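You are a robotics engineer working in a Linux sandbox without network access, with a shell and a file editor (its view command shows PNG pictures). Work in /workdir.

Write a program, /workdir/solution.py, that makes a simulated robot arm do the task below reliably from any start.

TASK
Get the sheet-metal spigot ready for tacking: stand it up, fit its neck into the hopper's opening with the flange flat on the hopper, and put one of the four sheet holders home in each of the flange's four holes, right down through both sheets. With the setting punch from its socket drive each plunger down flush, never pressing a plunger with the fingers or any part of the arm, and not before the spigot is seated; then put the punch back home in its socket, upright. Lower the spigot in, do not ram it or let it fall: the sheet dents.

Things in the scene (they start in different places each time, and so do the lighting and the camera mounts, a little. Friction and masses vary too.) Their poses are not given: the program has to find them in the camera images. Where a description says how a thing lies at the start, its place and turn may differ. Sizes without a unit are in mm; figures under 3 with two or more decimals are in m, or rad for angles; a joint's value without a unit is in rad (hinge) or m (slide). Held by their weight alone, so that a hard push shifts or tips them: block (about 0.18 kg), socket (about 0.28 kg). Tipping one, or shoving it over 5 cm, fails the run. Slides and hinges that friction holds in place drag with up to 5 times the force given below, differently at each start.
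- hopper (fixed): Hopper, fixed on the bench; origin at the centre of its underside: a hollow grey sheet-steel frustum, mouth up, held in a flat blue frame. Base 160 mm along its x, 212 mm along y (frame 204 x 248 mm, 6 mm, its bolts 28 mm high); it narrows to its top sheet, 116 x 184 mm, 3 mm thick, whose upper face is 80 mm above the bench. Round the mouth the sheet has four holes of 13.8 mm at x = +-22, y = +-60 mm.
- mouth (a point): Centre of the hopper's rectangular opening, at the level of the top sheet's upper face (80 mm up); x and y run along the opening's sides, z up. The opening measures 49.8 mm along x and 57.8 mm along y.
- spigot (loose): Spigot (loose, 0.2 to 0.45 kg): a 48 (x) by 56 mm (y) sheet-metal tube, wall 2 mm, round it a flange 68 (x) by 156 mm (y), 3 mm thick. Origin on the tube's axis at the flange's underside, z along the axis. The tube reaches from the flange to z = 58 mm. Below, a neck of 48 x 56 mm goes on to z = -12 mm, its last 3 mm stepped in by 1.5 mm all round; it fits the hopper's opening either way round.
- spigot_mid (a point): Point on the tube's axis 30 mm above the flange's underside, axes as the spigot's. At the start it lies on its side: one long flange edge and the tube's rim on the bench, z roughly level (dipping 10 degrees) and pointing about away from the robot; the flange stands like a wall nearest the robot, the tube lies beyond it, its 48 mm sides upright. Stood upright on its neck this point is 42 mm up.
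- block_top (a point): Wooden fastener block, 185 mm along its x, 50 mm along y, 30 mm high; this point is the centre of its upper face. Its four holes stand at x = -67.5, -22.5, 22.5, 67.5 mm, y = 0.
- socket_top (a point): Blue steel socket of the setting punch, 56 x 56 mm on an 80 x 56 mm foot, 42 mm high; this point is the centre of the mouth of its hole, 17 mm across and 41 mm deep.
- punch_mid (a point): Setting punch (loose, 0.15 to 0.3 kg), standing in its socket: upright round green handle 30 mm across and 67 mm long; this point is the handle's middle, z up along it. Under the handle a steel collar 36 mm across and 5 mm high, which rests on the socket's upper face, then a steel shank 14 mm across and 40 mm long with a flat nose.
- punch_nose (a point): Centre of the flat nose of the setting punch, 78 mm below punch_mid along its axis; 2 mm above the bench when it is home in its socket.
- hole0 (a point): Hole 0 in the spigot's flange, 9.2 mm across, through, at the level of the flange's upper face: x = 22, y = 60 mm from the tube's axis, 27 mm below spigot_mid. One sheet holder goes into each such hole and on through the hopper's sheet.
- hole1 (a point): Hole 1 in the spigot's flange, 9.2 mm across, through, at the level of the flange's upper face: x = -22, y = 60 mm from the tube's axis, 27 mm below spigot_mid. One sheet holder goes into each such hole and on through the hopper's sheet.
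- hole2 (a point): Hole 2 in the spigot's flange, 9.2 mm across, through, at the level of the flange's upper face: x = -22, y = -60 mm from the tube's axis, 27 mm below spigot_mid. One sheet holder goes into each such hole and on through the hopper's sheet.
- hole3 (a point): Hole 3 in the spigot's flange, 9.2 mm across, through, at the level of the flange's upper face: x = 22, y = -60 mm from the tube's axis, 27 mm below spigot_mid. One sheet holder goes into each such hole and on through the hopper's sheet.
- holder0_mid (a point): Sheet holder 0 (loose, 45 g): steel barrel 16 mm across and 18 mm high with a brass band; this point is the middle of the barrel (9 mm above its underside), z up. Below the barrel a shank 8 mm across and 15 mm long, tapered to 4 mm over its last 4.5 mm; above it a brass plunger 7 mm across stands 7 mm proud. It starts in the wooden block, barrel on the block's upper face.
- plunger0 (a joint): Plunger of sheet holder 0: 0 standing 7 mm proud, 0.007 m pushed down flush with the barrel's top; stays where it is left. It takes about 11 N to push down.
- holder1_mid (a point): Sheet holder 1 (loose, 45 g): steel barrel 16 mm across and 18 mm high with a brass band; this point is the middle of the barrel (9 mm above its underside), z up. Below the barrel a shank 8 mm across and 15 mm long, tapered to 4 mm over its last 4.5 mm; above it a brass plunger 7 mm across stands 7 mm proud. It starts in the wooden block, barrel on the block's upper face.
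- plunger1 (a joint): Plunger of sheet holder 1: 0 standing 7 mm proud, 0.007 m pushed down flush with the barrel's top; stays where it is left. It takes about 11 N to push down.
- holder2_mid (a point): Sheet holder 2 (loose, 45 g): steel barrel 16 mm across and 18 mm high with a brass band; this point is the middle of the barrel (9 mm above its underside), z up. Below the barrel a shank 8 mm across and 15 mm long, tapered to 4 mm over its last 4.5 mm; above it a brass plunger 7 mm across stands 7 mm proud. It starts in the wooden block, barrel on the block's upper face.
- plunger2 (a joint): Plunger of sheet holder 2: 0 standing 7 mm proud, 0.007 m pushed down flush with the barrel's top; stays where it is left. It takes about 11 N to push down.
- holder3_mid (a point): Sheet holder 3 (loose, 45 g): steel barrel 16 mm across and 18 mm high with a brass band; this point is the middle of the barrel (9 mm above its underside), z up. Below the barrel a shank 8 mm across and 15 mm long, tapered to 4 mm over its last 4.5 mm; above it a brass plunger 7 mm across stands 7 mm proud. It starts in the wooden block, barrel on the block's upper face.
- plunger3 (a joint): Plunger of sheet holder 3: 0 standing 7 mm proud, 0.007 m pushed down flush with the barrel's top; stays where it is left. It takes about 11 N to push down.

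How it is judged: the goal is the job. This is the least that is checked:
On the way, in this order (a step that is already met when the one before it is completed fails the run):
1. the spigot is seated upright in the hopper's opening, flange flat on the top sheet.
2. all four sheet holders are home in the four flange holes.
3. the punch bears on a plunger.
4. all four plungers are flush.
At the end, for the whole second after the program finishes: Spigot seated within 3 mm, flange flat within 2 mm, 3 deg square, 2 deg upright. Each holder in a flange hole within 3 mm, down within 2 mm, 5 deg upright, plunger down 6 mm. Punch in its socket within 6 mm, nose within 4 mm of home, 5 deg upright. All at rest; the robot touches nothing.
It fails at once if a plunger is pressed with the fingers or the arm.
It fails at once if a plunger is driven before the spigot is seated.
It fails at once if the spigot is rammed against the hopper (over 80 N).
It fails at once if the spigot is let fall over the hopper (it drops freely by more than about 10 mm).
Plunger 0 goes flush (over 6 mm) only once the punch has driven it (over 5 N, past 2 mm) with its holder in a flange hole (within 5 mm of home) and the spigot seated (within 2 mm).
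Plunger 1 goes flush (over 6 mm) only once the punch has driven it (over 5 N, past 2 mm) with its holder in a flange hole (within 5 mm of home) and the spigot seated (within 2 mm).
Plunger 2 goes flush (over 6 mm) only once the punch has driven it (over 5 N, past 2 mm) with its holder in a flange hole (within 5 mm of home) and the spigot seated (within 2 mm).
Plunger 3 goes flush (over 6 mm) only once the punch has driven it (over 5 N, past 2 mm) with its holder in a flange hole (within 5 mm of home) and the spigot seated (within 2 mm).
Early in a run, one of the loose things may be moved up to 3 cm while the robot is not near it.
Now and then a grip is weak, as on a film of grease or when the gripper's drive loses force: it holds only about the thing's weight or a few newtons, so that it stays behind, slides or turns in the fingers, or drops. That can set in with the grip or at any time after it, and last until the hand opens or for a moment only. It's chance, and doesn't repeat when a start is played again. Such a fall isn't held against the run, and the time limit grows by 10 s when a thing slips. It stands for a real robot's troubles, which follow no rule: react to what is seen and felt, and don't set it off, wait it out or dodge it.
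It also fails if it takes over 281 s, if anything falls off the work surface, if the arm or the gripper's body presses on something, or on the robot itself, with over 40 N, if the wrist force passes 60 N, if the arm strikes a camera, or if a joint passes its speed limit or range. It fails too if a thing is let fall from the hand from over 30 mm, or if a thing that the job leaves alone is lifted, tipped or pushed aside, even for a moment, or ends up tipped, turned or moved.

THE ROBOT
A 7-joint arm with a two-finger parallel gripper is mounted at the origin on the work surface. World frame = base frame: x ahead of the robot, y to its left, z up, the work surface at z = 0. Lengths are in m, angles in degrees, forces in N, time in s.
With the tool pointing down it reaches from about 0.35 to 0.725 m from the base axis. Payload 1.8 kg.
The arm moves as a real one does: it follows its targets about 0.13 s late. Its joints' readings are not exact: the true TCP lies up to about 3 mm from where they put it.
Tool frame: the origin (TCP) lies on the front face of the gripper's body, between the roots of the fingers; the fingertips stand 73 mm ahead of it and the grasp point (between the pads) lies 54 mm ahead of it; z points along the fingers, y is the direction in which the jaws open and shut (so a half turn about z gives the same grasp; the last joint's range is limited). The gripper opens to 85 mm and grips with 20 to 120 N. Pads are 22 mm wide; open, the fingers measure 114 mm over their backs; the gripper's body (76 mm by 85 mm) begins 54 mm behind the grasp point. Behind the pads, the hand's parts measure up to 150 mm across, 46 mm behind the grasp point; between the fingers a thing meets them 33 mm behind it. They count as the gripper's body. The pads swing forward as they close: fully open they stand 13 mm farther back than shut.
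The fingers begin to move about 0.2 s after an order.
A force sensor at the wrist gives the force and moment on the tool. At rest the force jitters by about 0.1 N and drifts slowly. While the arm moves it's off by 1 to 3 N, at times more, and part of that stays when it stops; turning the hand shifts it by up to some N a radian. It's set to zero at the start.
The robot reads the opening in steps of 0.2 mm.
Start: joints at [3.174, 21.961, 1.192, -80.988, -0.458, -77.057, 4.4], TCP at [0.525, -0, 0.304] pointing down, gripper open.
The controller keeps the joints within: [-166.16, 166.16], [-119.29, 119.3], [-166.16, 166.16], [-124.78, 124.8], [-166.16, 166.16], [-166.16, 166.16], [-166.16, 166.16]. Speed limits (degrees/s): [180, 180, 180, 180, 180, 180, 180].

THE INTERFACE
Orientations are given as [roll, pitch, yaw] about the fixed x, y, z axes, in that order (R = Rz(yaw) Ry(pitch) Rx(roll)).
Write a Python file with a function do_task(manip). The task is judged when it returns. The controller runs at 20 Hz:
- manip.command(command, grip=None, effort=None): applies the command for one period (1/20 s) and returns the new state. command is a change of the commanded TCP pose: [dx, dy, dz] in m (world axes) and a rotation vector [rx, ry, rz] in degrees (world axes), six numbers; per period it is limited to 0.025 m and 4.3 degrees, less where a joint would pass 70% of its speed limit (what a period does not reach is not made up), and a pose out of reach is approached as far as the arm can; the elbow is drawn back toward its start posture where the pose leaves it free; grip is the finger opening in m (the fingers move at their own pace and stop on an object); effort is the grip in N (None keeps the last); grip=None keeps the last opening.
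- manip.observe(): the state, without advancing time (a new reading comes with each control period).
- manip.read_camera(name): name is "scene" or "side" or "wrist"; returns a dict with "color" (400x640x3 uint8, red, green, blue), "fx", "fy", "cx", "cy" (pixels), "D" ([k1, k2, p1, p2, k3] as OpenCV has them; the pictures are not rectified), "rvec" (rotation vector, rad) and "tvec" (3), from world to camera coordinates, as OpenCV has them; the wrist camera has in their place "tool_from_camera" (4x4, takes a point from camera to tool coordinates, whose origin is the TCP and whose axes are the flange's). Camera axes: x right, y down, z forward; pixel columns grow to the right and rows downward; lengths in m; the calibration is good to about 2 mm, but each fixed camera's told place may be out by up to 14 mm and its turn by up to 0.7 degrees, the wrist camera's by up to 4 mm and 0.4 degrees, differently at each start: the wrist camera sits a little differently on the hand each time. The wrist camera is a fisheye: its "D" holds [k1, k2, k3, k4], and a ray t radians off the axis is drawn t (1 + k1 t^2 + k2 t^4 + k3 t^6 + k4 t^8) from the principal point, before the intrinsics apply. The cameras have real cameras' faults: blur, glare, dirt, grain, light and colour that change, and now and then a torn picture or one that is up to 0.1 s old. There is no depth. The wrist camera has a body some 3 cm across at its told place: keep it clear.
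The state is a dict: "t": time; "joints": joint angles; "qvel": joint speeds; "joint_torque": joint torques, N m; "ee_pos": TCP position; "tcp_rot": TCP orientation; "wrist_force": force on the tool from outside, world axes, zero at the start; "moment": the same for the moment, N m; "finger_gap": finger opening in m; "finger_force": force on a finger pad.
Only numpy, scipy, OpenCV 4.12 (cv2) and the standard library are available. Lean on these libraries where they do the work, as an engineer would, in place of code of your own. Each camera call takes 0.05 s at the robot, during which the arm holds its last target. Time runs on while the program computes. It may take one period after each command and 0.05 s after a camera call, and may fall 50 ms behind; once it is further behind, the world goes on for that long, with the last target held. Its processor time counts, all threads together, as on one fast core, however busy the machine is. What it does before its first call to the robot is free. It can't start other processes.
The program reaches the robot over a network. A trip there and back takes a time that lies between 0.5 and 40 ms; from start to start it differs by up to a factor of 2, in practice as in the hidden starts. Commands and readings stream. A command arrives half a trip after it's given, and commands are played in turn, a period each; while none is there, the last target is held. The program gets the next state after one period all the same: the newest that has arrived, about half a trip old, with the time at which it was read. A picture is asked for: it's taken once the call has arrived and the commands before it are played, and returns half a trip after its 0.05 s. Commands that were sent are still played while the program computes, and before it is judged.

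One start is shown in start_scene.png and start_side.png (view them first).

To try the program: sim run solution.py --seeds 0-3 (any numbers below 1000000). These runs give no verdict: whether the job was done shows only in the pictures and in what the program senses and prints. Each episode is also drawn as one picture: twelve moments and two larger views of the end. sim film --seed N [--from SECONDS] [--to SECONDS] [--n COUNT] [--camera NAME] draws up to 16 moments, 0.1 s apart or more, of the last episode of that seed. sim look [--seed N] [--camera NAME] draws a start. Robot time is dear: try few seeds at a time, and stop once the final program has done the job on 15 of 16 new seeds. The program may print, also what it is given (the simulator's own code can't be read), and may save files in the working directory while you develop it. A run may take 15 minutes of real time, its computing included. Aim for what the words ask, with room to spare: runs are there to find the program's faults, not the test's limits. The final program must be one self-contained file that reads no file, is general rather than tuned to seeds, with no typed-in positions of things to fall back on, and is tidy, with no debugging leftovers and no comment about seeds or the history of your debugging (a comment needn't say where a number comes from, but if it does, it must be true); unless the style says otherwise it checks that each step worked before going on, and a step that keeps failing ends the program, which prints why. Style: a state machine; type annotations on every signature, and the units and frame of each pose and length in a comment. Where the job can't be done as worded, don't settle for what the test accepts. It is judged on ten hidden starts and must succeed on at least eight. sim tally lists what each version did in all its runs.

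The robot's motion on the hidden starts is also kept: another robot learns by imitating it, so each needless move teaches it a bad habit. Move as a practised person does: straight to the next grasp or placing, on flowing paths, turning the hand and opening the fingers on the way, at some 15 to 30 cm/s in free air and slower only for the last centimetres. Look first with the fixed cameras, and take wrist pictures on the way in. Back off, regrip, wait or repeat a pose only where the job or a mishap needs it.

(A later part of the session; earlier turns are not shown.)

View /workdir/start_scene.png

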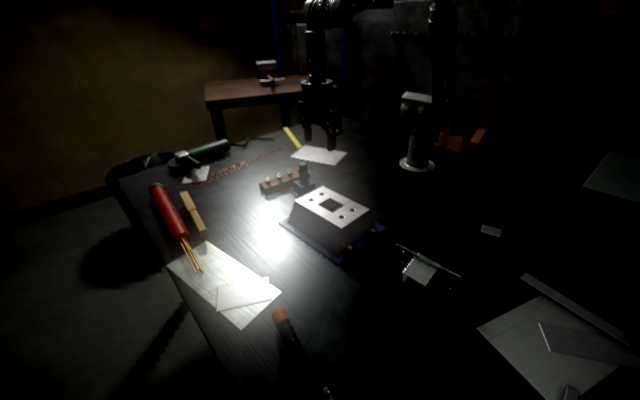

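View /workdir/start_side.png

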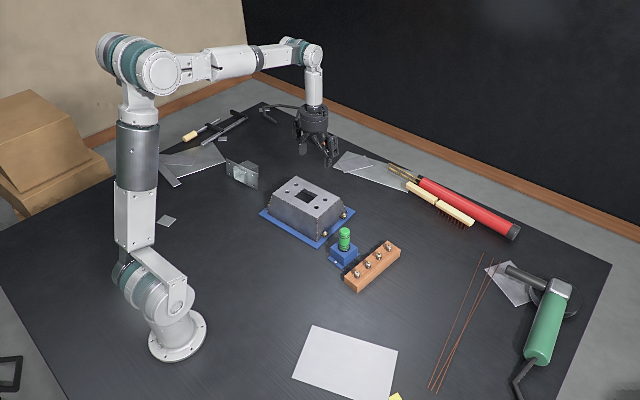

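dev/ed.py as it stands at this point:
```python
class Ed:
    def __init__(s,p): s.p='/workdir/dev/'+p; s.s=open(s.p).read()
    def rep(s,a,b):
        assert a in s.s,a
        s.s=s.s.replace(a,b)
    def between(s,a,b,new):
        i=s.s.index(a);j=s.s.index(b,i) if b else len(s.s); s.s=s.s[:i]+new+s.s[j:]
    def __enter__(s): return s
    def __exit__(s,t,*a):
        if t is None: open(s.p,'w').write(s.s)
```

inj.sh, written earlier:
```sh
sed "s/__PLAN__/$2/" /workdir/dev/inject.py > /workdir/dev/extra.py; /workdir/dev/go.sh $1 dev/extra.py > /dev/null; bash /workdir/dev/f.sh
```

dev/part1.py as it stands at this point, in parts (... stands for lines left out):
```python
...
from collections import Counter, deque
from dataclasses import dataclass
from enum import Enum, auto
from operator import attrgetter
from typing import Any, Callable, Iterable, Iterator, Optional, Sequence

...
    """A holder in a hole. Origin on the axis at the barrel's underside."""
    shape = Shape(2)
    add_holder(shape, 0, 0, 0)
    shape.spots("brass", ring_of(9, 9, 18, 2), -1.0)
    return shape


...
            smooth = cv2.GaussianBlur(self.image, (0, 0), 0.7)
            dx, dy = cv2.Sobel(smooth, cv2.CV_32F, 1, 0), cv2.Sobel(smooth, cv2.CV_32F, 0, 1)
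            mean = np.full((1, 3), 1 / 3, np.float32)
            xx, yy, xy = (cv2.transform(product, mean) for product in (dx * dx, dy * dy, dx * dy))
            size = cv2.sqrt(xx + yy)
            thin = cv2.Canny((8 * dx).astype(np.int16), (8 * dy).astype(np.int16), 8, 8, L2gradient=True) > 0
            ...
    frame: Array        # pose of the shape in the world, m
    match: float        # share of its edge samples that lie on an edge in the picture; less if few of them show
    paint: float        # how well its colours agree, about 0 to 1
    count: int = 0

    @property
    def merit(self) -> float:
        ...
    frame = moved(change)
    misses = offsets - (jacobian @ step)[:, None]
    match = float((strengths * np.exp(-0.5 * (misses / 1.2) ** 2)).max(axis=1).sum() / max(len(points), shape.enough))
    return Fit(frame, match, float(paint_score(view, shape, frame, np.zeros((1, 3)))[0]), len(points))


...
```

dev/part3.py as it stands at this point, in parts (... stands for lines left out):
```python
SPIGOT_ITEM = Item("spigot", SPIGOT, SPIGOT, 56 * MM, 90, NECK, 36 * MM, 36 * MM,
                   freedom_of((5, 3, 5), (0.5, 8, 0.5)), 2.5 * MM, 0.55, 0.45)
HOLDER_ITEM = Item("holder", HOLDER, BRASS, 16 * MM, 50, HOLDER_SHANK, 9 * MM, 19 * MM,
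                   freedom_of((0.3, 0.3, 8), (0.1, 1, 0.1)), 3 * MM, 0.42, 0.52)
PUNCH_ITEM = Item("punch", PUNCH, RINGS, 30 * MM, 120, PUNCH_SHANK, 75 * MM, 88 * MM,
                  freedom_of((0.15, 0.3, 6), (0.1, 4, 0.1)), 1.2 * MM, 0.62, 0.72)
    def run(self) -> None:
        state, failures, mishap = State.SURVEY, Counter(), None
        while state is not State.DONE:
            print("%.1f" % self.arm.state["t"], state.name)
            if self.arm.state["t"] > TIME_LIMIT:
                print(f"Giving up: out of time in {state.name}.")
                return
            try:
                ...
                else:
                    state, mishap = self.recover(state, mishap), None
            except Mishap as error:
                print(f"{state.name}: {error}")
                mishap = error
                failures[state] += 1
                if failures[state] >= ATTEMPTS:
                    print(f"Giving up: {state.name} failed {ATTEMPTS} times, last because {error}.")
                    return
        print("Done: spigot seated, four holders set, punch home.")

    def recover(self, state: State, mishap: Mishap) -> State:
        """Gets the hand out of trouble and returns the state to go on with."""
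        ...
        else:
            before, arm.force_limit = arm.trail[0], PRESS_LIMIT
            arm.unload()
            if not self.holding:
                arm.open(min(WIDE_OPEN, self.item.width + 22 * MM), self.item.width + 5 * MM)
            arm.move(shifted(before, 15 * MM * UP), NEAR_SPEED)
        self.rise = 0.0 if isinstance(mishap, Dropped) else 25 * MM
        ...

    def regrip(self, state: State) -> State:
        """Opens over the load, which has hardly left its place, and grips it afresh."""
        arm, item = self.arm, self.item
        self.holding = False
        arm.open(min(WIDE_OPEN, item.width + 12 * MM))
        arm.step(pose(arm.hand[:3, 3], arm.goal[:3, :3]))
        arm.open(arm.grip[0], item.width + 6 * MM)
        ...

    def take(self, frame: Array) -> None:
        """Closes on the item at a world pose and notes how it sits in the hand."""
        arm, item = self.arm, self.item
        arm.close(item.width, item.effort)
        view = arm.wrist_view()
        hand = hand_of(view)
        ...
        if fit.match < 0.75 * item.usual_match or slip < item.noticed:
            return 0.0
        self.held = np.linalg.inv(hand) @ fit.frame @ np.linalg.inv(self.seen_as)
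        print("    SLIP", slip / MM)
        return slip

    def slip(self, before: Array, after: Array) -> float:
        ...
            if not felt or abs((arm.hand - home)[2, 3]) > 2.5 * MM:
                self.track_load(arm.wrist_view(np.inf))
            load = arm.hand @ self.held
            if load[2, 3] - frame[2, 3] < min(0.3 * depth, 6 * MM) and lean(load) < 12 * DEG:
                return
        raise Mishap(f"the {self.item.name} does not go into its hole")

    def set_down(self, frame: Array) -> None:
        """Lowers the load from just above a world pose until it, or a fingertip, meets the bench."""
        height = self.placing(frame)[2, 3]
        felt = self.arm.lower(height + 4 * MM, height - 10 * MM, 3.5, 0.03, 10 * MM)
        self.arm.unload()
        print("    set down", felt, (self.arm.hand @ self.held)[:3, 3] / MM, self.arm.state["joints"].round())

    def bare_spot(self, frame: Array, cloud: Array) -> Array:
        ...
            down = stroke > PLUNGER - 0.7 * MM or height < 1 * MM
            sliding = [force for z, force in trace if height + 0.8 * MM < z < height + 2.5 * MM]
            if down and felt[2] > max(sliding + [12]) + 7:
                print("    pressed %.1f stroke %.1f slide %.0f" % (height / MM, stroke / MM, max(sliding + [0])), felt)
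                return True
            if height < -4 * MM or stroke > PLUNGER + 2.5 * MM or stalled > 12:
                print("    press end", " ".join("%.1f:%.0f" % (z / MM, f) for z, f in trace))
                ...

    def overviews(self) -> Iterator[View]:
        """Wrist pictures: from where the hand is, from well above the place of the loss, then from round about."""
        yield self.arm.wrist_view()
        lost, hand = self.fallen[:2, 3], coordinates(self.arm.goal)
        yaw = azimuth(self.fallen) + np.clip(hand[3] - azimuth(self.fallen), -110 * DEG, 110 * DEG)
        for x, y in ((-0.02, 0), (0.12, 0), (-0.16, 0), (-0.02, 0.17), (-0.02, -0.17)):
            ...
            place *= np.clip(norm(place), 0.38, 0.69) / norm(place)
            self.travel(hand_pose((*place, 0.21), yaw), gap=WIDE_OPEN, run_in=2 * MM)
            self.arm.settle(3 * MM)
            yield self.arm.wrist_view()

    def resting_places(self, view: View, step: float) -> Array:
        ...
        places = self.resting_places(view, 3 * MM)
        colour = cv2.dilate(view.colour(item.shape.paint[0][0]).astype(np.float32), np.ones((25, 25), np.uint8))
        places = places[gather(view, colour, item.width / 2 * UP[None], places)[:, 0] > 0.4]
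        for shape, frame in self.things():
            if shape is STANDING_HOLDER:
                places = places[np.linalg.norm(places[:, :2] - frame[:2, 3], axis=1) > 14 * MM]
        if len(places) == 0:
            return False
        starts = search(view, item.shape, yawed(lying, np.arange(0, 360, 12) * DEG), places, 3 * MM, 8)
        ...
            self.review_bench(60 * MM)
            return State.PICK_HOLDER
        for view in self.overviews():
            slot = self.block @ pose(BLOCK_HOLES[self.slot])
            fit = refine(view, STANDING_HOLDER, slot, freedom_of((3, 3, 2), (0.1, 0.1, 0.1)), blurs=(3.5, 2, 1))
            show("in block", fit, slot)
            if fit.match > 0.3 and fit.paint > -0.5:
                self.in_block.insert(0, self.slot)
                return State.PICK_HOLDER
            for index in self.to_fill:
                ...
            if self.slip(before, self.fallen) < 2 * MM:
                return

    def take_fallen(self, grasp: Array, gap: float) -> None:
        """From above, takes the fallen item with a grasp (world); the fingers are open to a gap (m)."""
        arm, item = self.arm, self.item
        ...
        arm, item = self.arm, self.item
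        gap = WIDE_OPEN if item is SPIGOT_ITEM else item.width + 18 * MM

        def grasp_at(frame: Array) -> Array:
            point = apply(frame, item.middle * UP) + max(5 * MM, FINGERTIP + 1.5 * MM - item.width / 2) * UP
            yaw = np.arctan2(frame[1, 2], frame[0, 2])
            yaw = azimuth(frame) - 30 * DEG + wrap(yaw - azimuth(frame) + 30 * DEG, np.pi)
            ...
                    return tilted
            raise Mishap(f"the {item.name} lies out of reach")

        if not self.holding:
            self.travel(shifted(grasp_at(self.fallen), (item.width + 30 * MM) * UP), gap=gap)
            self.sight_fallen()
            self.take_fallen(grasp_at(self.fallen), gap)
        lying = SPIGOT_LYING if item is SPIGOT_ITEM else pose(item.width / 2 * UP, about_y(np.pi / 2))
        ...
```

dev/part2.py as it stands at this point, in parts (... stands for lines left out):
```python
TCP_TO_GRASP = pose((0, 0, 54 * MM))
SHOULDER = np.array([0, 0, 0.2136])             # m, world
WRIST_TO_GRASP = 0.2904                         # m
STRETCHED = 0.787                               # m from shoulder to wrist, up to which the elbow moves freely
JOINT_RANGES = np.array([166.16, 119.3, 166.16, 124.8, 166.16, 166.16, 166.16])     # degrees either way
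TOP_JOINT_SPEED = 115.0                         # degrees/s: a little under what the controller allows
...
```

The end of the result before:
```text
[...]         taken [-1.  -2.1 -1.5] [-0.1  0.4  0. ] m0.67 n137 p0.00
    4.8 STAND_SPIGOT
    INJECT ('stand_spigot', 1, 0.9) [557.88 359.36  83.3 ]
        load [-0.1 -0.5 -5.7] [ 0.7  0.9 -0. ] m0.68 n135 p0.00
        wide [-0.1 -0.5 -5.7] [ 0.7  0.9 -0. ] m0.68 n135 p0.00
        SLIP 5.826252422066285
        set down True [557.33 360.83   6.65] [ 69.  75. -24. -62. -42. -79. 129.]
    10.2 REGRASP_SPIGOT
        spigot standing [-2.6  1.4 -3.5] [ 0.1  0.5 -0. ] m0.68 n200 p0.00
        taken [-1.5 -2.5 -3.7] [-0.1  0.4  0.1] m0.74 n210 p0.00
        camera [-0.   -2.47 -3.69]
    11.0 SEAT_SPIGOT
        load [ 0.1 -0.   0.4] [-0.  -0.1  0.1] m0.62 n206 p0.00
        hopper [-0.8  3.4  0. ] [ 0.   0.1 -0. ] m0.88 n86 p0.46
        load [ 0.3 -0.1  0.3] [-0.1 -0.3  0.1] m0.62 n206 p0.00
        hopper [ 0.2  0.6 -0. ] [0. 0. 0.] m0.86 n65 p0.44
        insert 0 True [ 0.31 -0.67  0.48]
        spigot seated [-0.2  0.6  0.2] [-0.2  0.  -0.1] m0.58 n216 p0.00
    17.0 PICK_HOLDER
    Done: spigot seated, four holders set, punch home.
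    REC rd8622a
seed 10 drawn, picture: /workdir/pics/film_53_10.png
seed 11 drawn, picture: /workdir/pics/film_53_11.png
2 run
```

```bash
cd /workdir/dev && python3 - <<'E'
from ed import Ed
with Ed('part1.py') as e:
    e.rep('''    shape.spots("brass", ring_of(9, 9, 18, 2), -1.0)
''','')
with Ed('part3.py') as e:
    e.between("            slot = self.block @ pose(BLOCK_HOLES[self.slot])\n","                self.in_block.insert(0",'''            block = locate(view, block_shape(self.in_block), self.block, 8 * MM, 3 * DEG)
            slot = block.frame @ pose(BLOCK_HOLES[self.slot])
            fit = refine(view, STANDING_HOLDER, slot, freedom_of((1, 1, 0.3), (0.1, 0.1, 0.1)), (1.5, 1))
            show("block", block, self.block); show("in block", fit, slot)
            if block.match > 0.4 and fit.match > 0.29:
''')
E
cd ..; bash dev/inj.sh 12 "('set_holder',1,0.3),('set_holder',3,2.1)" | tail -n +19 | grep -v "m0.00 n0" | grep -v "pressed"
```

```text
        spigot seated [-0.5 -0.1 -0.6] [ 0.6 -0.2 -0.4] m0.69 n230 p0.00
    17.2 PICK_HOLDER
        block [-4.2 -2.4 -0. ] [ 0. -0. -1.] m0.65 n288 p0.94
        taken [0.3 0.  0. ] [-0.  0.  0.] m0.51 n35 p1.00
    21.7 SET_HOLDER
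    INJECT ('set_holder', 1, 0.3) [ 466.62 -187.46   53.3 ]
    SET_HOLDER: it slipped out of the fingers
    22.6 SET_HOLDER
    22.8 FIND_HOLDER
        block [ 0.3 -0.1  0.3] [ 0.   0.  -0.1] m0.63 n265 p0.94
        in block [ 0.2 -0.2 -0. ] [0. 0. 0.] m0.51 n33 p0.00
    23.2 PICK_HOLDER
        block [0.  0.4 0.2] [ 0.  -0.  -0.1] m0.65 n284 p0.84
        taken [ 0.2 -0.3  0. ] [-0. -0.  0.] m0.50 n33 p1.00
    26.0 SET_HOLDER
        flange [-1.8 -2.1 -0. ] [-0.   0.   0.1] m0.70 n121 p0.00
        insert 0 True [ 0.01 -0.08 -0.27]
        home [-0.1 -0.9 -1.8] [-0. -0.  0.] m0.44 n60 p1.00
    30.2 PICK_HOLDER
        block [-0.8 -0.1 -0. ] [ 0.   0.  -0.1] m0.68 n267 p0.93
        taken [0.1 0.  0. ] [-0.  0.  0.] m0.55 n34 p1.00
    33.8 SET_HOLDER
    INJECT ('set_holder', 3, 2.1) [626.92 -38.86 166.15]
        flange [-0.3 -0.8 -0. ] [-0. -0.  0.] m0.65 n122 p0.00
    SET_HOLDER: it slipped out of the fingers
    36.7 SET_HOLDER
    36.9 FIND_HOLDER
        block [ 0.2 -1.9 -0. ] [-0. -0.  2.] m0.46 n35 p0.04
        home [ 0.2 -0.3 -0.5] [ 0. -0. -0.] m0.21 n10 p0.00
        found lying [530.  -66.8  13.6] [ 29.8  86.6 -29.7] m0.28 n69 p0.96
    37.0 MOVE_FALLEN
    MOVE_FALLEN: the hand ran into something
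    39.2 MOVE_FALLEN
    39.8 FIND_HOLDER
        block [ 0.4  2.1 -0. ] [-0.  -0.  -0.6] m0.61 n229 p0.90
        in block [-1.  -0.4  0.1] [ 0. -0.  0.] m0.26 n49 p0.00
        home [1.8 0.9 0.3] [-0.  0.  0.] m0.51 n58 p1.00
    39.9 PICK_HOLDER
        block [-0.9  0.8 -0.1] [ 0.   0.  -0.2] m0.70 n246 p0.96
        taken [ 0.1 -0.2  0. ] [-0.  0.  0.] m0.56 n35 p1.00
    43.9 SET_HOLDER
        flange [ 0.   0.2 -0.3] [ 0.   0.1 -0.2] m0.72 n202 p0.00
        insert 0 True [ 0.01 -0.05 -0.11]
        home [ 0.4 -1.1 -0.5] [-0.  0. -0.] m0.48 n60 p1.00
    48.2 PICK_HOLDER
        block [-1.6 -0.1 -0.4] [ 0.1 -0.   0.1] m0.73 n222 p1.00
        taken [ 0.3 -0.1  0. ] [-0.  0.  0.] m0.56 n33 p1.00
    51.9 SET_HOLDER
        flange [-0.2 -0.4 -0.2] [ 0.  -0.   0.3] m0.57 n234 p0.00
        insert 0 True [ 0.   -0.03 -0.14]
        home [ 0.4 -0.6 -1.4] [-0. -0. -0.] m0.50 n62 p1.00
    56.2 PICK_PUNCH
        punch [-5.7 -3.1 -0. ] [ 0.   0.  -2.3] m0.55 n171 p1.52
        taken [0.1 0.5 0. ] [ 0.  -0.1 -0. ] m0.72 n97 p1.57
    60.7 DRIVE_PLUNGER
    64.6 DRIVE_PLUNGER
    67.1 DRIVE_PLUNGER
    70.1 DRIVE_PLUNGER
    72.8 STOW_PUNCH
        socket [-1.9  3.6 -0.1] [-0.  -0.  -0.3] m0.71 n105 p0.53
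        insert 0 True [ 0.28  0.52 -0.05]
        ring [ 0.  0. -1.] [1.68]
    78.1 WITHDRAW
    Done: spigot seated, four holders set, punch home.
    REC r105a9e
seed 12 drawn, picture: /workdir/pics/film_54_12.png
1 run
```

```bash
cd /workdir/dev && python3 - <<'E'
from ed import Ed
with Ed('part3.py') as e:
    e.rep("3 * MM, 0.42, 0.52)","3 * MM, 0.42, 0.56)")
    e.rep('''        yield self.arm.wrist_view()
        lost, hand''','''        self.arm.open(self.item.width + 16 * MM, self.item.width + 12 * MM)
        yield self.arm.wrist_view()
        lost, hand''')
    e.rep('''        for shape, frame in self.things():
            if shape is STANDING_HOLDER:
                places = places[np.linalg.norm(places[:, :2] - frame[:2, 3], axis=1) > 14 * MM]
''','''        places = places[(places[:, 2] < 1 * MM) | (places[:, 2] > 10 * MM)]     # the hopper's frame has brass on it
        standing = [self.hole(index)[:2, 3] for index in range(4) if index not in self.to_fill]
        for point in standing + list(apply(self.block, BLOCK_HOLES[self.in_block])[:, :2]):
            places = places[np.linalg.norm(places[:, :2] - point, axis=1) > 14 * MM]
''')
    e.between("        def grasp_at(frame: Array) -> Array:\n            point = apply(frame, item.middle","        if not self.holding:\n            self.travel(shifted(grasp_at",'')
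    e.rep("grasp_at(self.fallen)","self.fallen_grasp(gap)")
    e.rep('''        arm, item = self.arm, self.item
        gap = WIDE_OPEN if item is SPIGOT_ITEM else item.width + 18 * MM

''','''        arm, item = self.arm, self.item
        gap = WIDE_OPEN if item is SPIGOT_ITEM else item.width + 18 * MM
''')
    e.rep('''    def take_fallen(''','''    def fallen_grasp(self, gap: float) -> Array:
        """The most upright grasp (world) across the lying item that is in reach and clear at an opening (m)."""
        item, frame = self.item, self.fallen
        point = apply(frame, item.middle * UP) + max(5 * MM, FINGERTIP + 1.5 * MM - item.width / 2) * UP
        along = wrap(np.arctan2(frame[1, 2], frame[0, 2]) - azimuth(frame) + 30 * DEG, np.pi) - 30 * DEG
        yaws = [azimuth(frame) + yaw for yaw in (along, wrap(along + np.pi)) if abs(yaw) < 150 * DEG]
        cloud, relief = hand_cloud(gap), self.others(3 * MM)
        for tilt, toward, yaw in product((0, 7, 14, 21), range(0, 360, 45), yaws):
            grasp = pose(point, turn(about_z(azimuth(frame) + toward * DEG) @ (0, -tilt * DEG, 0)) @ about_z(yaw) @ DOWN)
            in_reach = FOLDED < stretch(grasp) and stretch(shifted(grasp, 60 * MM * UP)) < STRETCHED
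            if in_reach and relief.clearance(cloud, shifted(grasp, 8 * MM * UP)) > 0:
                return grasp
        raise Mishap(f"the {item.name} lies where the hand cannot get at it")

    def take_fallen(''')
    # progress report
    e.rep('''            print("%.1f" % self.arm.state["t"], state.name)''','''            print("    %.1f" % self.arm.state["t"], state.name)''')
    e.rep('''                print(f"{state.name}: {error}")''','''                self.report(f"{state.name}: {error}")''')
    e.rep('''print(f"Giving up: {state.name} failed {ATTEMPTS} times, last because {error}.")''','''self.report(f"giving up: {state.name} failed {ATTEMPTS} times, last because {error}")''')
    e.rep('''print(f"Giving up: out of time in {state.name}.")''','''self.report(f"giving up: out of time in {state.name}")''')
    e.rep('''        print("Done: spigot seated, four holders set, punch home.")
''','''        self.report("done")

    def report(self, text: str) -> None:
        print(f"{self.arm.state['t']:5.1f} s  {text}")
''')
    e.rep('''        print("    SLIP", slip / MM)
''','''        self.report(f"the {item.name} has moved {slip / MM:.0f} mm in the fingers")
''')
    e.rep('''            if load[2, 3] - frame[2, 3] < min(0.3 * depth, 6 * MM) and lean(load) < 12 * DEG:
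''','''            height = load[2, 3] - frame[2, 3]
            if height < min(0.3 * depth, 6 * MM) and lean(load) < 12 * DEG:
                self.report(f"{self.item.name} in its hole at try {index + 1}, {height / MM:+.1f} mm from home")
''')
    e.rep('''                print("    pressed %.1f stroke %.1f slide %.0f" % (height / MM, stroke / MM, max(sliding + [0])), felt)
''','''                self.report(f"plunger at its stop after {stroke / MM:.1f} mm, the nose {height / MM:+.1f} mm from the barrel")
''')
    e.rep('''        felt = self.arm.lower(height + 4 * MM, height - 10 * MM, 3.5, 0.03, 10 * MM)
        self.arm.unload()
        print("    set down", felt, ''','''        self.arm.lower(height + 4 * MM, height - 10 * MM, 3.5, TOUCH_SPEED, 10 * MM)
        self.arm.unload()
        print("    set down", ''')
with Ed('part2.py') as e:
    e.rep("STRETCHED = 0.787                               # m from shoulder to wrist, up to which","FOLDED, STRETCHED = 0.385, 0.787                # m from shoulder to wrist, between which")
with Ed('part1.py') as e:
    e.rep("from operator import attrgetter","from itertools import product\nfrom operator import attrgetter")
    e.rep("(cv2.transform(product, mean) for product in (dx * dx, dy * dy, dx * dy))","(cv2.transform(term, mean) for term in (dx * dx, dy * dy, dx * dy))")
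E
cat > head.py <<'E'
"""Gets a sheet-metal spigot ready for tacking: stands it up, seats it in the hopper, puts in four sheet holders,
drives their plungers flush with the punch and puts the punch back.

Things are found by fitting their drawings to the pictures: first in a fixed camera's, then in the wrist camera's
on the way in. Whatever goes into a hole is lowered by feel. Job is the state machine; its states are listed in State.

Poses are 4x4 matrices. Lengths are in m, angles in rad and forces in N unless a comment says otherwise. "World" is
the robot's base frame, z up from the bench. "The hand" is the grasp point between the pads, with the tool's axes.
"""
E
cat > build.py <<'E'
import re
s=''.join(open(f'/workdir/dev/{p}.py').read() for p in ('head','part1','part2','part3'))
s=re.sub(r'def show\(.*?\n\n\n','',s,flags=re.S)
s=''.join(l for l in s.splitlines(True) if not re.match(r'\s*(show\(|print\("    )',l))
s=s.replace("    count: int = 0\n","").replace("np.zeros((1, 3)))[0]), len(points))","np.zeros((1, 3)))[0]))")
open('/workdir/solution.py','w').write(s)
E
python3 build.py; cd ..; python3 -c "import solution"; python3 -m pyflakes solution.py 2>&1 | head; awk 'length>120{print FILENAME": "FNR": "length}' solution.py; sed -n '/^# -* the job/,$p' solution.py | head -c 29000
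```

```text
solution.py: 451: 133
solution.py: 477: 121
solution.py: 541: 121
solution.py: 565: 125
solution.py: 590: 121
solution.py: 656: 125
solution.py: 1551: 122
solution.py: 1565: 121
solution.py: 1658: 126
solution.py: 1767: 121
solution.py: 1785: 128
solution.py: 1843: 121
solution.py: 1881: 139
# ---------------------------------------------------------------- the job

HOPPER, SPIGOT, ASSEMBLY = hopper_shape(), spigot_shape(False), spigot_shape(True)
HOLDER, STANDING_HOLDER, BRASS = holder_shape(), standing_holder_shape(), brass_shape()
PUNCH, RINGS = punch_shape(), rings_shape()
SOCKET, SOCKET_WITH_PUNCH = socket_shape(False), socket_shape(True)

MOUTH_Z, BLOCK_Z, SOCKET_Z = 80 * MM, 30 * MM, 42 * MM          # m above the bench
NECK, HOLDER_SHANK, PUNCH_SHANK = 12 * MM, 15 * MM, 40 * MM     # m: lengths that go into a hole
BARREL, PLUNGER = 18 * MM, 7 * MM                               # m: heights
FINGERTIP = 19 * MM                                             # m ahead of the grasp point
SPIGOT_DIP = np.arctan2(10, 55)                                 # rad, when it rests on flange edge and rim
# the lying spigot's pose (m) over the point of the bench below its origin, tube along x
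SPIGOT_LYING = pose((0, 0, (34 * np.cos(SPIGOT_DIP) + 3 * np.sin(SPIGOT_DIP)) * MM), about_y(np.pi / 2 + SPIGOT_DIP))
HALF_TURN = pose(rotation=about_z(np.pi))
ASKEW = freedom_of((10, 10, 6), (10, 10, 10))                   # a fallen thing may lean on something
NEAR_SPEED, LOOK_SPEED = 0.09, 0.04                             # m/s: last centimetres; as a picture is taken
TIME_LIMIT = 275.0                                              # s
ATTEMPTS = 4                                                    # failures of one state that end the program


@dataclass(frozen=True)
class Item:
    """A thing that the hand carries. Lengths in m; heights are along the thing's own z."""

    name: str
    shape: Shape
    marks: Shape        # what the wrist camera follows of it in the hand
    width: float        # between the fingers
    effort: float       # N
    shank: float        # how far it reaches into its hole
    middle: float       # height at which it is gripped when it lies on its side
    slant_grip: float   # height of the grasp point for a grip at a slant, which stands it up
    slack: Array        # how it may move in a weak grip: freedom in the grasp frame
    noticed: float      # the least slip that the camera tells from its own errors
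    usual_match: float  # of its marks, when they are where they are thought to be
    found: float        # merit from which a fit of the fallen thing is believed


SPIGOT_ITEM = Item("spigot", SPIGOT, SPIGOT, 56 * MM, 90, NECK, 36 * MM, 36 * MM,
                   freedom_of((5, 3, 5), (0.5, 8, 0.5)), 2.5 * MM, 0.55, 0.45)
HOLDER_ITEM = Item("holder", HOLDER, BRASS, 16 * MM, 50, HOLDER_SHANK, 9 * MM, 19 * MM,
                   freedom_of((0.3, 0.3, 8), (0.1, 1, 0.1)), 3 * MM, 0.42, 0.56)
PUNCH_ITEM = Item("punch", PUNCH, RINGS, 30 * MM, 120, PUNCH_SHANK, 75 * MM, 88 * MM,
                  freedom_of((0.15, 0.3, 6), (0.1, 4, 0.1)), 1.2 * MM, 0.62, 0.72)


def level(frame: Array, z: float) -> Array:
    """An upright pose with the place and yaw of a world pose, at a height (m)."""
    return pose((frame[0, 3], frame[1, 3], z), about_z(heading(frame)))


def lean(frame: Array) -> float:
    """Angle (rad) between a pose's z axis and the vertical."""
    return float(np.arccos(np.clip(frame[2, 2], -1, 1)))


def azimuth(frame: Array) -> float:
    """Direction (rad) in which a world pose lies from the base."""
    return float(np.arctan2(frame[1, 3], frame[0, 3]))


def hand_of(view: View) -> Array:
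    """Pose of the grasp point (m, world) when a wrist picture was taken."""
    return view.blockers[0][1]


class State(Enum):
    SURVEY = auto()
    PICK_SPIGOT = auto()
    STAND_SPIGOT = auto()
    REGRASP_SPIGOT = auto()
    SEAT_SPIGOT = auto()
    PICK_HOLDER = auto()
    SET_HOLDER = auto()
    PICK_PUNCH = auto()
    DRIVE_PLUNGER = auto()
    STOW_PUNCH = auto()
    WITHDRAW = auto()
    DONE = auto()
    # only after a mishap
    FIND_SPIGOT = auto()
    FIND_HOLDER = auto()
    FIND_PUNCH = auto()
    MOVE_FALLEN = auto()
    RAISE_FALLEN = auto()


class Job:
    """The state machine. Each state is the method of the same name, which returns the next state."""

    def __init__(self, manip: Any) -> None:
        self.arm = Arm(manip)
        # world poses (m) of the frames that the shapes are drawn in
        self.hopper = self.spigot = self.block = self.socket = pose()
        self.hopper_from_afar = pose()              # as the fixed camera saw it
        self.spigot_start = pose()                  # the bench is known to be bare around it
        self.fallen = pose()                        # of the item that was lost, or where it was lost
        self.camera = "side"                        # the fixed camera in use
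        self.camera_placed = False                  # whether the wrist camera's place has been corrected
        self.item = SPIGOT_ITEM                     # what is being worked with
        self.holding = False
        self.held = pose()                          # the item's pose in the grasp frame, m
        self.taken_from = pose()                    # the hand's world pose (m) when it last closed
        self.seen_as = pose()                       # where the camera puts the held item, in the item's frame, m
        self.rise = 0.0                             # m to go straight up before the hand is free to leave
        self.slot = 0                               # hole of the block that the present holder comes from
        self.in_block = [0, 1, 2, 3]                # holes of the block that have their holder
        self.to_fill = [2, 3, 1, 0]                 # holes of the flange that have none yet
        self.to_drive = [3, 2, 1, 0]                # holes whose plunger stands proud
        self.punch_home = True

    def run(self) -> None:
        state, failures, mishap = State.SURVEY, Counter(), None
        while state is not State.DONE:
            if self.arm.state["t"] > TIME_LIMIT:
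                self.report(f"giving up: out of time in {state.name}")
                return
            try:
                if mishap is None:
                    state = getattr(self, state.name.lower())()
                else:
                    state, mishap = self.recover(state, mishap), None
            except Mishap as error:
                self.report(f"{state.name}: {error}")
                mishap = error
                failures[state] += 1
                if failures[state] >= ATTEMPTS:
                    self.report(f"giving up: {state.name} failed {ATTEMPTS} times, last because {error}")
                    return
        self.report("done")

    def report(self, text: str) -> None:
        print(f"{self.arm.state['t']:5.1f} s  {text}")

    def recover(self, state: State, mishap: Mishap) -> State:
        """Gets the hand out of trouble and returns the state to go on with."""
        arm = self.arm
        if state is State.SURVEY:
            self.camera = "scene" if self.camera == "side" else "side"
            return state
        if isinstance(mishap, WeakGrip):
            return self.regrip(state)
        self.fallen = arm.trail[0] if isinstance(mishap, Dropped) or not self.holding else self.fallen
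        if isinstance(mishap, Dropped):
            self.holding = False
            arm.brake()
        else:
            before, arm.force_limit = arm.trail[0], PRESS_LIMIT
            arm.unload()
            if not self.holding:
                arm.open(min(WIDE_OPEN, self.item.width + 22 * MM), self.item.width + 5 * MM)
            arm.move(shifted(before, 15 * MM * UP), NEAR_SPEED)
        self.rise = 0.0 if isinstance(mishap, Dropped) else 25 * MM
        if self.holding:
            return state
        return State[f"FIND_{self.item.name.upper()}"]

    def regrip(self, state: State) -> State:
        """Opens over the load, which has hardly left its place, and grips it afresh."""
        arm, item = self.arm, self.item
        self.holding = False
        arm.open(min(WIDE_OPEN, item.width + 12 * MM))
        arm.step(pose(arm.hand[:3, 3], arm.goal[:3, :3]))
        arm.open(arm.grip[0], item.width + 6 * MM)
        arm.move(self.taken_from, NEAR_SPEED)
        arm.settle(1.2 * MM)
        self.take(self.taken_from @ self.held)
        self.rise = item.shank
        return state

    # ------------------------------------------------------------ moving

    def hole(self, index: int) -> Array:
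        """World pose (m) of a hole in the flange's upper face."""
        return self.spigot @ pose(FLANGE_HOLES[index])

    def things(self) -> list[Placed]:
        """What stands on the bench, without the load."""
        things = [(HOPPER, self.hopper), (block_shape(self.in_block), self.block),
                  (SOCKET_WITH_PUNCH if self.punch_home else SOCKET, self.socket)]
        things += [(STANDING_HOLDER, self.hole(index)) for index in range(4) if index not in self.to_fill]
        return things if self.holding and self.item is SPIGOT_ITEM else things + [(SPIGOT, self.spigot)]

    def others(self, margin: float) -> Relief:
        """Relief, with a margin (m), of all things but the spigot while that is being worked with."""
        return Relief([thing for thing in self.things() if thing[0] is not self.item.shape], margin)

    def placing(self, frame: Array, height: float = 0.0) -> Array:
        """The hand's pose that holds the load a height (m) above a world pose."""
        return shifted(frame, height * UP) @ np.linalg.inv(self.held)

    def facing(self, position: Array, yaw: float) -> Array:
        """Upright world pose (m) for a round load, turned so that the hand that holds it has a yaw (rad)."""
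        return pose(position, about_z(yaw - coordinates(self.placing(pose(position)))[3]))

    def held_aslant(self) -> bool:
        """Whether the load's axis is well off the line of the fingers."""
        return bool(-self.held[2, 2] < np.cos(20 * DEG))

    def working_yaw(self) -> float:
        """Yaw (rad) of the hand at which the jaws open along the tube's side, not toward it."""
        return heading(self.hopper) - np.pi / 2

    def travel(self, goal: Array, enter: Array = UP, gap: Optional[float] = None, run_in: float = 14 * MM,
               yaw_share: float = 1.0) -> None:
        """One flowing move to a hand pose (world): up and clear, over whatever is in the way, then in against
        `enter` (unit vector, world), straight for the last `run_in` (m). The fingers go to a gap (m) on the way."""
        arm, rise = self.arm, self.rise
        clear, near = shifted(arm.goal, rise * UP), shifted(goal, run_in * enter)
        cloud = hand_cloud(max(arm.grip[0], gap or 0, arm.gap))
        if self.holding:
            cloud = np.vstack([cloud, apply(self.held, cloud_of(self.item.shape))])

        def mind_fingers(distance: float) -> None:
            lifting = self.holding and norm((arm.hand - self.taken_from)[:3, 3]) < 5 * MM
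            if lifting and distance < 40 * MM and arm.state["finger_force"] < 0.3 * self.item.effort:
                raise WeakGrip("the grip has gone weak")
            if gap is not None and distance >= 2 * rise:
                arm.open(gap)

        self.rise = 0.0
        arc = arc_path(clear, near, Relief(self.things()), cloud, UP * (rise > 0), enter, yaw_share)
        lift = line_path(arm.goal, clear, 0.15)
        lift[lift[:, 2] < lift[0, 2] + 5 * MM, 6] = 0.035      # the joints break loose unevenly when they reverse
        arm.follow(lift, arc, line_path(near, goal, NEAR_SPEED), end_speed=LOOK_SPEED, midway=mind_fingers)
        arm.force_limit = FORCE_LIMIT
        if arm.fell_behind:
            if not arm.settle(4 * MM):
                arm.make_up()
            arm.fell_behind = False

    def reach(self, grasp: Array, straight: float, enter: Array = UP, end_speed: float = 0.0) -> None:
        """From the looking pose to a grasp (world), coming in against `enter` for the last `straight` (m)."""
        arm, near = self.arm, shifted(grasp, straight * enter)
        curve = line_path(arm.goal, near, 0.14)
        share = np.linspace(0, 1, len(curve))
        sideways = (near - arm.goal)[:3, 3] - enter * (enter @ (near - arm.goal)[:3, 3])
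        curve[:, :3] += np.outer(share * share * (3 - 2 * share) - share, sideways)
        curve[:, 6] = 0.14 / (1 + norm(sideways) / (25 * MM))
        arm.follow(curve, line_path(near, grasp, 0.12), end_speed=end_speed)

    def clearest(self, grasps: Sequence[Array], gap: float, relief: Relief) -> Array:
        """The first of some hand poses (world) that stays clear at an opening (m), or else the clearest."""
        cloud = hand_cloud(gap)
        return grasps[int(np.argmax([min(relief.clearance(cloud, grasp), 0.0) for grasp in grasps]))]

    def upright_grasp(self, point: Array, gap: float, obstacles: Sequence[Placed]) -> Array:
        """The upright hand at a point (m, world), turned no more than it takes to clear some things at a gap (m)."""
        grasps = [hand_pose(point, self.working_yaw() + extra * DEG) for extra in (0, 15, -15, 30, -30, 45, 60, 75, 90)]
        return self.clearest(grasps, gap, Relief(obstacles, 12 * MM))

    # ------------------------------------------------------------ looking and gripping

    def sight(self, name: str, shape: Shape, guess: Array, radius: float, swing: float, least: float,
              view: Optional[View] = None, freedom: Array = ON_BENCH) -> Array:
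        """World pose of a thing within a radius (m) and a swing (rad) of a guess, from the wrist camera."""
        for attempt in range(3):
            if view is None or attempt:
                view = self.arm.wrist_view()
            if self.holding:
                view.blockers.append((self.item.shape, hand_of(view) @ self.held))
            fit = locate(view, shape, guess, radius, swing, freedom)
            if fit.merit >= least:
                return fit.frame
            self.arm.settle(1 * MM)
        raise Mishap(f"the {name} is not seen where it should be")

    def camera_error(self) -> Array:
        """What to add (m, world) to a place seen by the fixed camera."""
        return (self.hopper - self.hopper_from_afar)[:3, 3] * (1, 1, 0)

    def review_bench(self, radius: float) -> None:
        """Looks for block and socket afresh with the fixed camera, within a radius (m) of where they were."""
        view, error = self.arm.fixed_view(self.camera), self.camera_error()
        block = locate(view, block_shape(self.in_block), shifted(self.block, -error), radius, 15 * DEG, ON_BENCH_FAR)
        socket = locate(view, SOCKET_WITH_PUNCH, shifted(self.socket, -error), radius, 15 * DEG, ON_BENCH_FAR)
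        if block.merit > 0.55:
            self.block = level(shifted(block.frame, error), BLOCK_Z)
        if socket.merit > 0.75:
            self.socket = level(shifted(socket.frame, error), SOCKET_Z)

    def take(self, frame: Array) -> None:
        """Closes on the item at a world pose and notes how it sits in the hand."""
        arm, item = self.arm, self.item
        arm.close(item.width, item.effort)
        view = arm.wrist_view()
        hand = hand_of(view)
        # Closing centres the item and squares it up with the jaws.
        held = np.linalg.inv(hand) @ frame
        axis = held[:3, 2] * (1, 0, 1) / np.hypot(held[0, 2], held[2, 2])
        across = np.array([0, -1.0 if held[1, 1] < 0 or item is not SPIGOT_ITEM else 1.0, 0])
        middle = apply(held, item.middle * UP) * (1, 0, 1)
        held = pose(middle - item.middle * axis, np.c_[np.cross(across, axis), across, axis])
        start, blurs = hand @ held, (6, 3.5, 2, 1)
        in_hole = item is not SPIGOT_ITEM and lean(frame) < 35 * DEG
        if in_hole and item is PUNCH_ITEM:      # one ring is easily taken for its neighbour
            places = disc(start[:3, 3], 7 * MM, 0.5 * MM)
            start, blurs = search(view, RINGS, [pose(rotation=start[:3, :3])], places, 0.5 * MM, 1)[0], (1.5, 1)
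        fit = refine(view, item.marks, start, freedom_of((4, 4, 0.1 if in_hole else 4), (0.3, 0.3, 0.3)), blurs)
        offset = apply(np.linalg.inv(hand) @ fit.frame, item.middle * UP) - middle
        if fit.match > 0.35 and item is not SPIGOT_ITEM and norm(offset) < 6 * MM:
            held[:3, 3] += offset * (0.5, 0, 0.5)
        elif fit.match > 0.35 and item is SPIGOT_ITEM and lean(frame) < 35 * DEG:
            held[0, 3] += offset[0]
            if not np.isclose(frame[2, 3], NECK):
                held[2, 3] += offset[2]
            elif not self.camera_placed:
                # The tube is midway between the fingers and stands on the bench: that places the wrist camera.
                arm.camera_shift, self.camera_placed = -offset * (0, 1, 1), True
                fit.frame = shifted(fit.frame, hand[:3, :3] @ arm.camera_shift)
        self.holding, self.held, self.taken_from = True, held, arm.goal
        self.seen_as = np.linalg.inv(hand @ held) @ fit.frame if fit.match > 0.35 else pose()

    def track_load(self, view: View) -> float:
        """Checks how the load sits in the hand and takes note if it has slipped; returns by how much (m)."""
        item, hand = self.item, hand_of(view)
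        expected = hand @ self.held @ self.seen_as
        fit = refine(view, item.marks, expected, item.slack, pivot=hand)
        if fit.match < 0.8 * item.usual_match or self.slip(expected, fit.frame) > item.noticed:
            # It can only have slid, mostly up or down, and turned about the jaws' axis.
            frames = [pose(rotation=turn(hand[:3, 1] * pitch)) @ shifted(expected, -hand[:3, 3])
                      for pitch in 2 * item.slack[4] * np.arange(-4, 4.1, 0.25)]
            aside = np.arange(-10, 11, 2.5) * MM if item is SPIGOT_ITEM else [0.0]
            places = [hand[:3, 3] + x * hand[:3, 0] - z * UP for x in aside for z in np.arange(-14, 32) * MM]
            starts = search(view, item.marks, frames, np.array(places), 2 * MM, 4)
            other = best_of(refine(view, item.marks, start, item.slack, pivot=hand) for start in starts)
            fit = other if other.merit > fit.merit + 0.1 else fit
        slip = self.slip(expected, fit.frame)
        if fit.match < 0.75 * item.usual_match or slip < item.noticed:
            return 0.0
        self.held = np.linalg.inv(hand) @ fit.frame @ np.linalg.inv(self.seen_as)
        self.report(f"the {item.name} has moved {slip / MM:.0f} mm in the fingers")
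        return slip

    def slip(self, before: Array, after: Array) -> float:
        """The most that the item's origin or its middle has moved (m) between two poses."""
        points = np.array([0 * UP, self.item.middle * UP])
        return float(np.linalg.norm(apply(after, points) - apply(before, points), axis=1).max())

    def release(self, gap: float, rise: float) -> None:
        """Opens to a gap (m) and lets go; the hand is free to leave after a rise (m)."""
        self.arm.open(gap, min(self.item.width + 5 * MM, gap - 1 * MM))
        self.holding, self.rise = False, rise

    def insert(self, frame: Array, force: float, speed: float, play: float) -> None:
        """Lowers (m/s) the load into a hole until it rests, with a force (N), at a world pose.

        Its leading end finds the hole if it is off by less than the play (m).
        If it lands on the rim it feels for the hole; failing that, it is lifted and tried a little to one side.
        """
        arm, depth = self.arm, self.item.shank
        tries = [(0, 0), (2, 0), (-2, 0), (0, 2), (0, -2)]
        for index, (x, y) in enumerate(tries):
            home = self.placing(frame)
            home = shifted(home, about_z(coordinates(home)[3]) @ (x, y, 0) * play)
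            rim = max(depth, (arm.hand - home)[2, 3]) if index else depth
            above = shifted(home, (rim + 8 * MM) * UP)
            if index:
                arm.move(shifted(arm.goal, (above - arm.goal)[2, 3] * UP), NEAR_SPEED)
            arm.move(above, 0.06, min(speed, TOUCH_SPEED))
            if index == 1 and not arm.settle(1 * MM):
                arm.make_up()
            descent = (home[2, 3] + rim + 1 * MM, home[2, 3] - 5 * MM, force, speed, 0.6 * play)
            felt = arm.lower(*descent)
            for _ in range(2):      # the neck can land on its end and again on its step
                on_rim = felt and (arm.hand - home)[2, 3] > depth - 5 * MM
                if not (on_rim and arm.feel_in(home[:2, 3], 6 * MM, 0.6 * force)):
                    break
                felt = arm.lower(*descent)
            arm.unload()
            if not felt or abs((arm.hand - home)[2, 3]) > 2.5 * MM:
                self.track_load(arm.wrist_view(np.inf))
            load = arm.hand @ self.held
            height = load[2, 3] - frame[2, 3]
            if height < min(0.3 * depth, 6 * MM) and lean(load) < 12 * DEG:
                self.report(f"{self.item.name} in its hole at try {index + 1}, {height / MM:+.1f} mm from home")
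                return
        raise Mishap(f"the {self.item.name} does not go into its hole")

    def set_down(self, frame: Array) -> None:
        """Lowers the load from just above a world pose until it, or a fingertip, meets the bench."""
        height = self.placing(frame)[2, 3]
        self.arm.lower(height + 4 * MM, height - 10 * MM, 3.5, TOUCH_SPEED, 10 * MM)
        self.arm.unload()

    def bare_spot(self, frame: Array, cloud: Array) -> Array:
        """A world pose moved round the base, away from the hopper, until a cloud (m, own frame) is clear."""
        relief = Relief([(HOPPER, self.hopper)], 20 * MM)
        for moved in yawed(frame, np.arange(0, 30) * DEG * np.sign(azimuth(self.spigot_start) - azimuth(self.hopper))):
            if relief.clearance(cloud, moved) > -1 * MM:
                break
        return moved

    # ------------------------------------------------------------ the states of an untroubled run

    def survey(self) -> State:
        """Finds everything with a fixed camera and ties that camera to the arm by way of the hopper."""
        view = self.arm.fixed_view(self.camera)
        hopper = find_by_colour(view, HOPPER, MOUTH_Z, 12 * DEG, 14 * MM)
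        block = find_by_colour(view, block_shape(self.in_block), BLOCK_Z, 12 * DEG, 12 * MM)
        socket = find_by_colour(view, SOCKET_WITH_PUNCH, SOCKET_Z, 90 * DEG, 10 * MM)
        places = within_reach(0, 6 * MM)
        for fit, radius in ((hopper, 0.16), (block, 0.11), (socket, 0.09)):
            places = places[np.linalg.norm(places[:, :2] - fit.frame[:2, 3], axis=1) > radius]
        starts = search(view, SPIGOT, yawed(SPIGOT_LYING, np.arange(-60, 71, 8) * DEG), places, 6 * MM, 6)
        spigot = best_of(refine(view, SPIGOT, start, ON_BENCH_FAR, blurs=(1.5, 1.0)) for start in starts)
        for name, fit, least in (("hopper", hopper, 0.7), ("block", block, 0.65), ("socket", socket, 0.8),
                                 ("spigot", spigot, 0.44)):
            if fit.merit < least:
                raise Mishap(f"the {name} is not seen by the {self.camera} camera")
        self.hopper = self.hopper_from_afar = level(hopper.frame, MOUTH_Z)
        close = locate(self.arm.wrist_view(), HOPPER, hopper.frame, 35 * MM, 3 * DEG, HEIGHT_UNSURE)
        if close.match > 0.6:
            self.hopper = level(close.frame, MOUTH_Z)
        self.block = level(shifted(block.frame, self.camera_error()), BLOCK_Z)
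        self.socket = level(shifted(socket.frame, self.camera_error()), SOCKET_Z)
        self.spigot = self.spigot_start = shifted(spigot.frame, self.camera_error())
        return State.PICK_SPIGOT

    def slant_grasp(self, height: float, enter: Array) -> Array:
        """Grasp (world) on the lying spigot's tube, or a height (m) before it along `enter`.

        The hand leans over the rim as far as the arm's reach allows, since it has to turn the other way next.
        """
        point = apply(self.spigot, (-7 * MM, 0, SPIGOT_ITEM.slant_grip)) + height * enter
        most = np.clip(lean(self.spigot) - 70 * DEG, 0, 31 * DEG)
        hands = [hand_pose(point, heading(self.spigot), pitch) for pitch in np.linspace(most, 0, 16)]
        return next((hand for hand in hands if stretch(hand) < STRETCHED), hands[-1])

    def pick_spigot(self) -> State:
        """Takes the lying spigot by its tube."""
        enter = about_z(heading(self.spigot)) @ about_y(10 * DEG) @ UP
        self.travel(self.slant_grasp(85 * MM, enter), enter, WIDE_OPEN)
        flat = abs(lean(self.spigot) - lean(SPIGOT_LYING)) < 4 * DEG
        seen = self.sight("spigot lying", SPIGOT, self.spigot, 45 * MM, 12 * DEG, 0.36, self.arm.wrist_view(0.03),
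                          HEIGHT_UNSURE if flat else ASKEW)
        self.spigot = level(seen, 0) @ SPIGOT_LYING if flat else seen
        self.reach(self.slant_grasp(0, enter), 35 * MM, enter)
        self.take(self.spigot)
        self.rise = 5 * MM
        return State.STAND_SPIGOT

    def stand_spigot(self) -> State:
        """Stands the spigot on its neck where it lay.

        That leaves the hand nearly level, which the arm cannot do at the hopper. Pointing the hand across the
        arm keeps the wrist out of its singular posture.
        """
        arm = self.arm
        upright = pose((*arm.goal[:2, 3], NECK), about_z(azimuth(arm.goal) - 85 * DEG))
        upright = self.bare_spot(upright, ring_of(110, 160, -12, 12) * MM)

        def stand() -> Array:
            """As upright as the hand can hold it over the bench; the last few degrees it rocks by itself."""
            short = max(0.0, wrap(np.arctan2(self.held[0, 2], -self.held[2, 2]) - 77 * DEG))
            return shifted(upright, 22 * MM * np.sin(short) * UP) @ pose(rotation=about_y(short))

        self.travel(self.placing(stand(), 12 * MM), run_in=10 * MM, yaw_share=0.7)
        for _ in range(2):
            if self.track_load(arm.wrist_view(np.inf)) < 6 * MM:
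                break
            self.rise = 10 * MM
            self.travel(self.placing(stand(), 12 * MM))
        self.set_down(shifted(arm.goal @ self.held, -12 * MM * UP))
        self.spigot = level(arm.hand @ self.held, NECK)
        self.release(WIDE_OPEN, 0.0)
        # The open hand swings upright round the tube.
        path = line_path(arm.goal, self.top_grasp(), CRUISE)
        outward = -from_coordinates(path[len(path) // 2, :6])[:3, 2]
        path[:, :3] += np.outer(np.sin(np.linspace(0, np.pi, len(path))), 12 * MM * outward)
        path[-4:, 6] = 0.15
        arm.follow(path)
        return State.REGRASP_SPIGOT

    def top_grasp(self) -> Array:
        """Grasp (world) on the standing spigot's tube, along its axis."""
        return self.spigot @ pose(36 * MM * UP, DOWN)

    def regrasp_spigot(self) -> State:
        """Grips the standing spigot from above."""
        on_bench = self.spigot[2, 3] < NECK + 8 * MM and lean(self.spigot) < 9 * DEG
        self.spigot = level(self.spigot, NECK) if on_bench else self.spigot
        seen = self.sight("spigot standing", SPIGOT, self.spigot, 12 * MM, 6 * DEG, 0.4, self.arm.wrist_view(0.03),
                          HEIGHT_UNSURE if on_bench else ASKEW)
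        self.spigot = level(seen, NECK) if on_bench else seen
        if norm((self.top_grasp() - self.arm.goal)[:3, 3]) > 6 * MM:
            self.reach(self.top_grasp(), 0.0, self.spigot[:3, 2])
        self.arm.settle(3 * MM)
        self.take(self.spigot)
        self.rise = 10 * MM if on_bench else 20 * MM
        return State.SEAT_SPIGOT

    def seat_spigot(self) -> State:
        """Carries the upright spigot to the hopper and lowers its neck into the mouth."""
        arm = self.arm
        self.travel(self.placing(self.hopper, 45 * MM))
        view = arm.wrist_view(0.03)
        self.track_load(view)
        self.hopper = level(self.sight("hopper", HOPPER, self.hopper, 30 * MM, 3 * DEG, 0.55, view), MOUTH_Z)
        self.reach(self.placing(self.hopper, 23 * MM), 8 * MM, end_speed=0.015)
        view = arm.wrist_view(0.008)
        self.track_load(view)
        self.hopper = level(self.sight("hopper", HOPPER, self.hopper, 4 * MM, 0, 0.55, view), MOUTH_Z)
        self.insert(self.hopper, 7, 0.02, 0.9 * MM)
        self.spigot = level(arm.hand @ self.held, MOUTH_Z)
        self.release(0.076, 35 * MM)
        return self.check_seated()

    def check_seated(self) -> State:
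        """Makes sure that the released spigot sits flat in the mouth."""
        seen = self.sight("spigot seated", SPIGOT, self.spigot, 4 * MM, 0, 0.33, freedom=freedom_of((3, 3, 6), (3, 3, 1)))
        if abs(seen[2, 3] - MOUTH_Z) > 4.5 * MM or lean(seen) > 3.5 * DEG:
            raise Mishap("the spigot does not sit flat on the hopper")
        self.review_bench(45 * MM)
        return State.PICK_HOLDER

    def pick_holder(self) -> State:
        """Takes the next holder from the block by its barrel."""
        self.item, self.slot, gap = HOLDER_ITEM, self.in_block[0], 32 * MM
        offset = pose(BLOCK_HOLES[self.slot])
        grip = (FINGERTIP + 4 * MM) * UP
        grasp = self.upright_grasp(apply(self.block @ offset, grip), gap,
                                   [(HOPPER, self.ho
```

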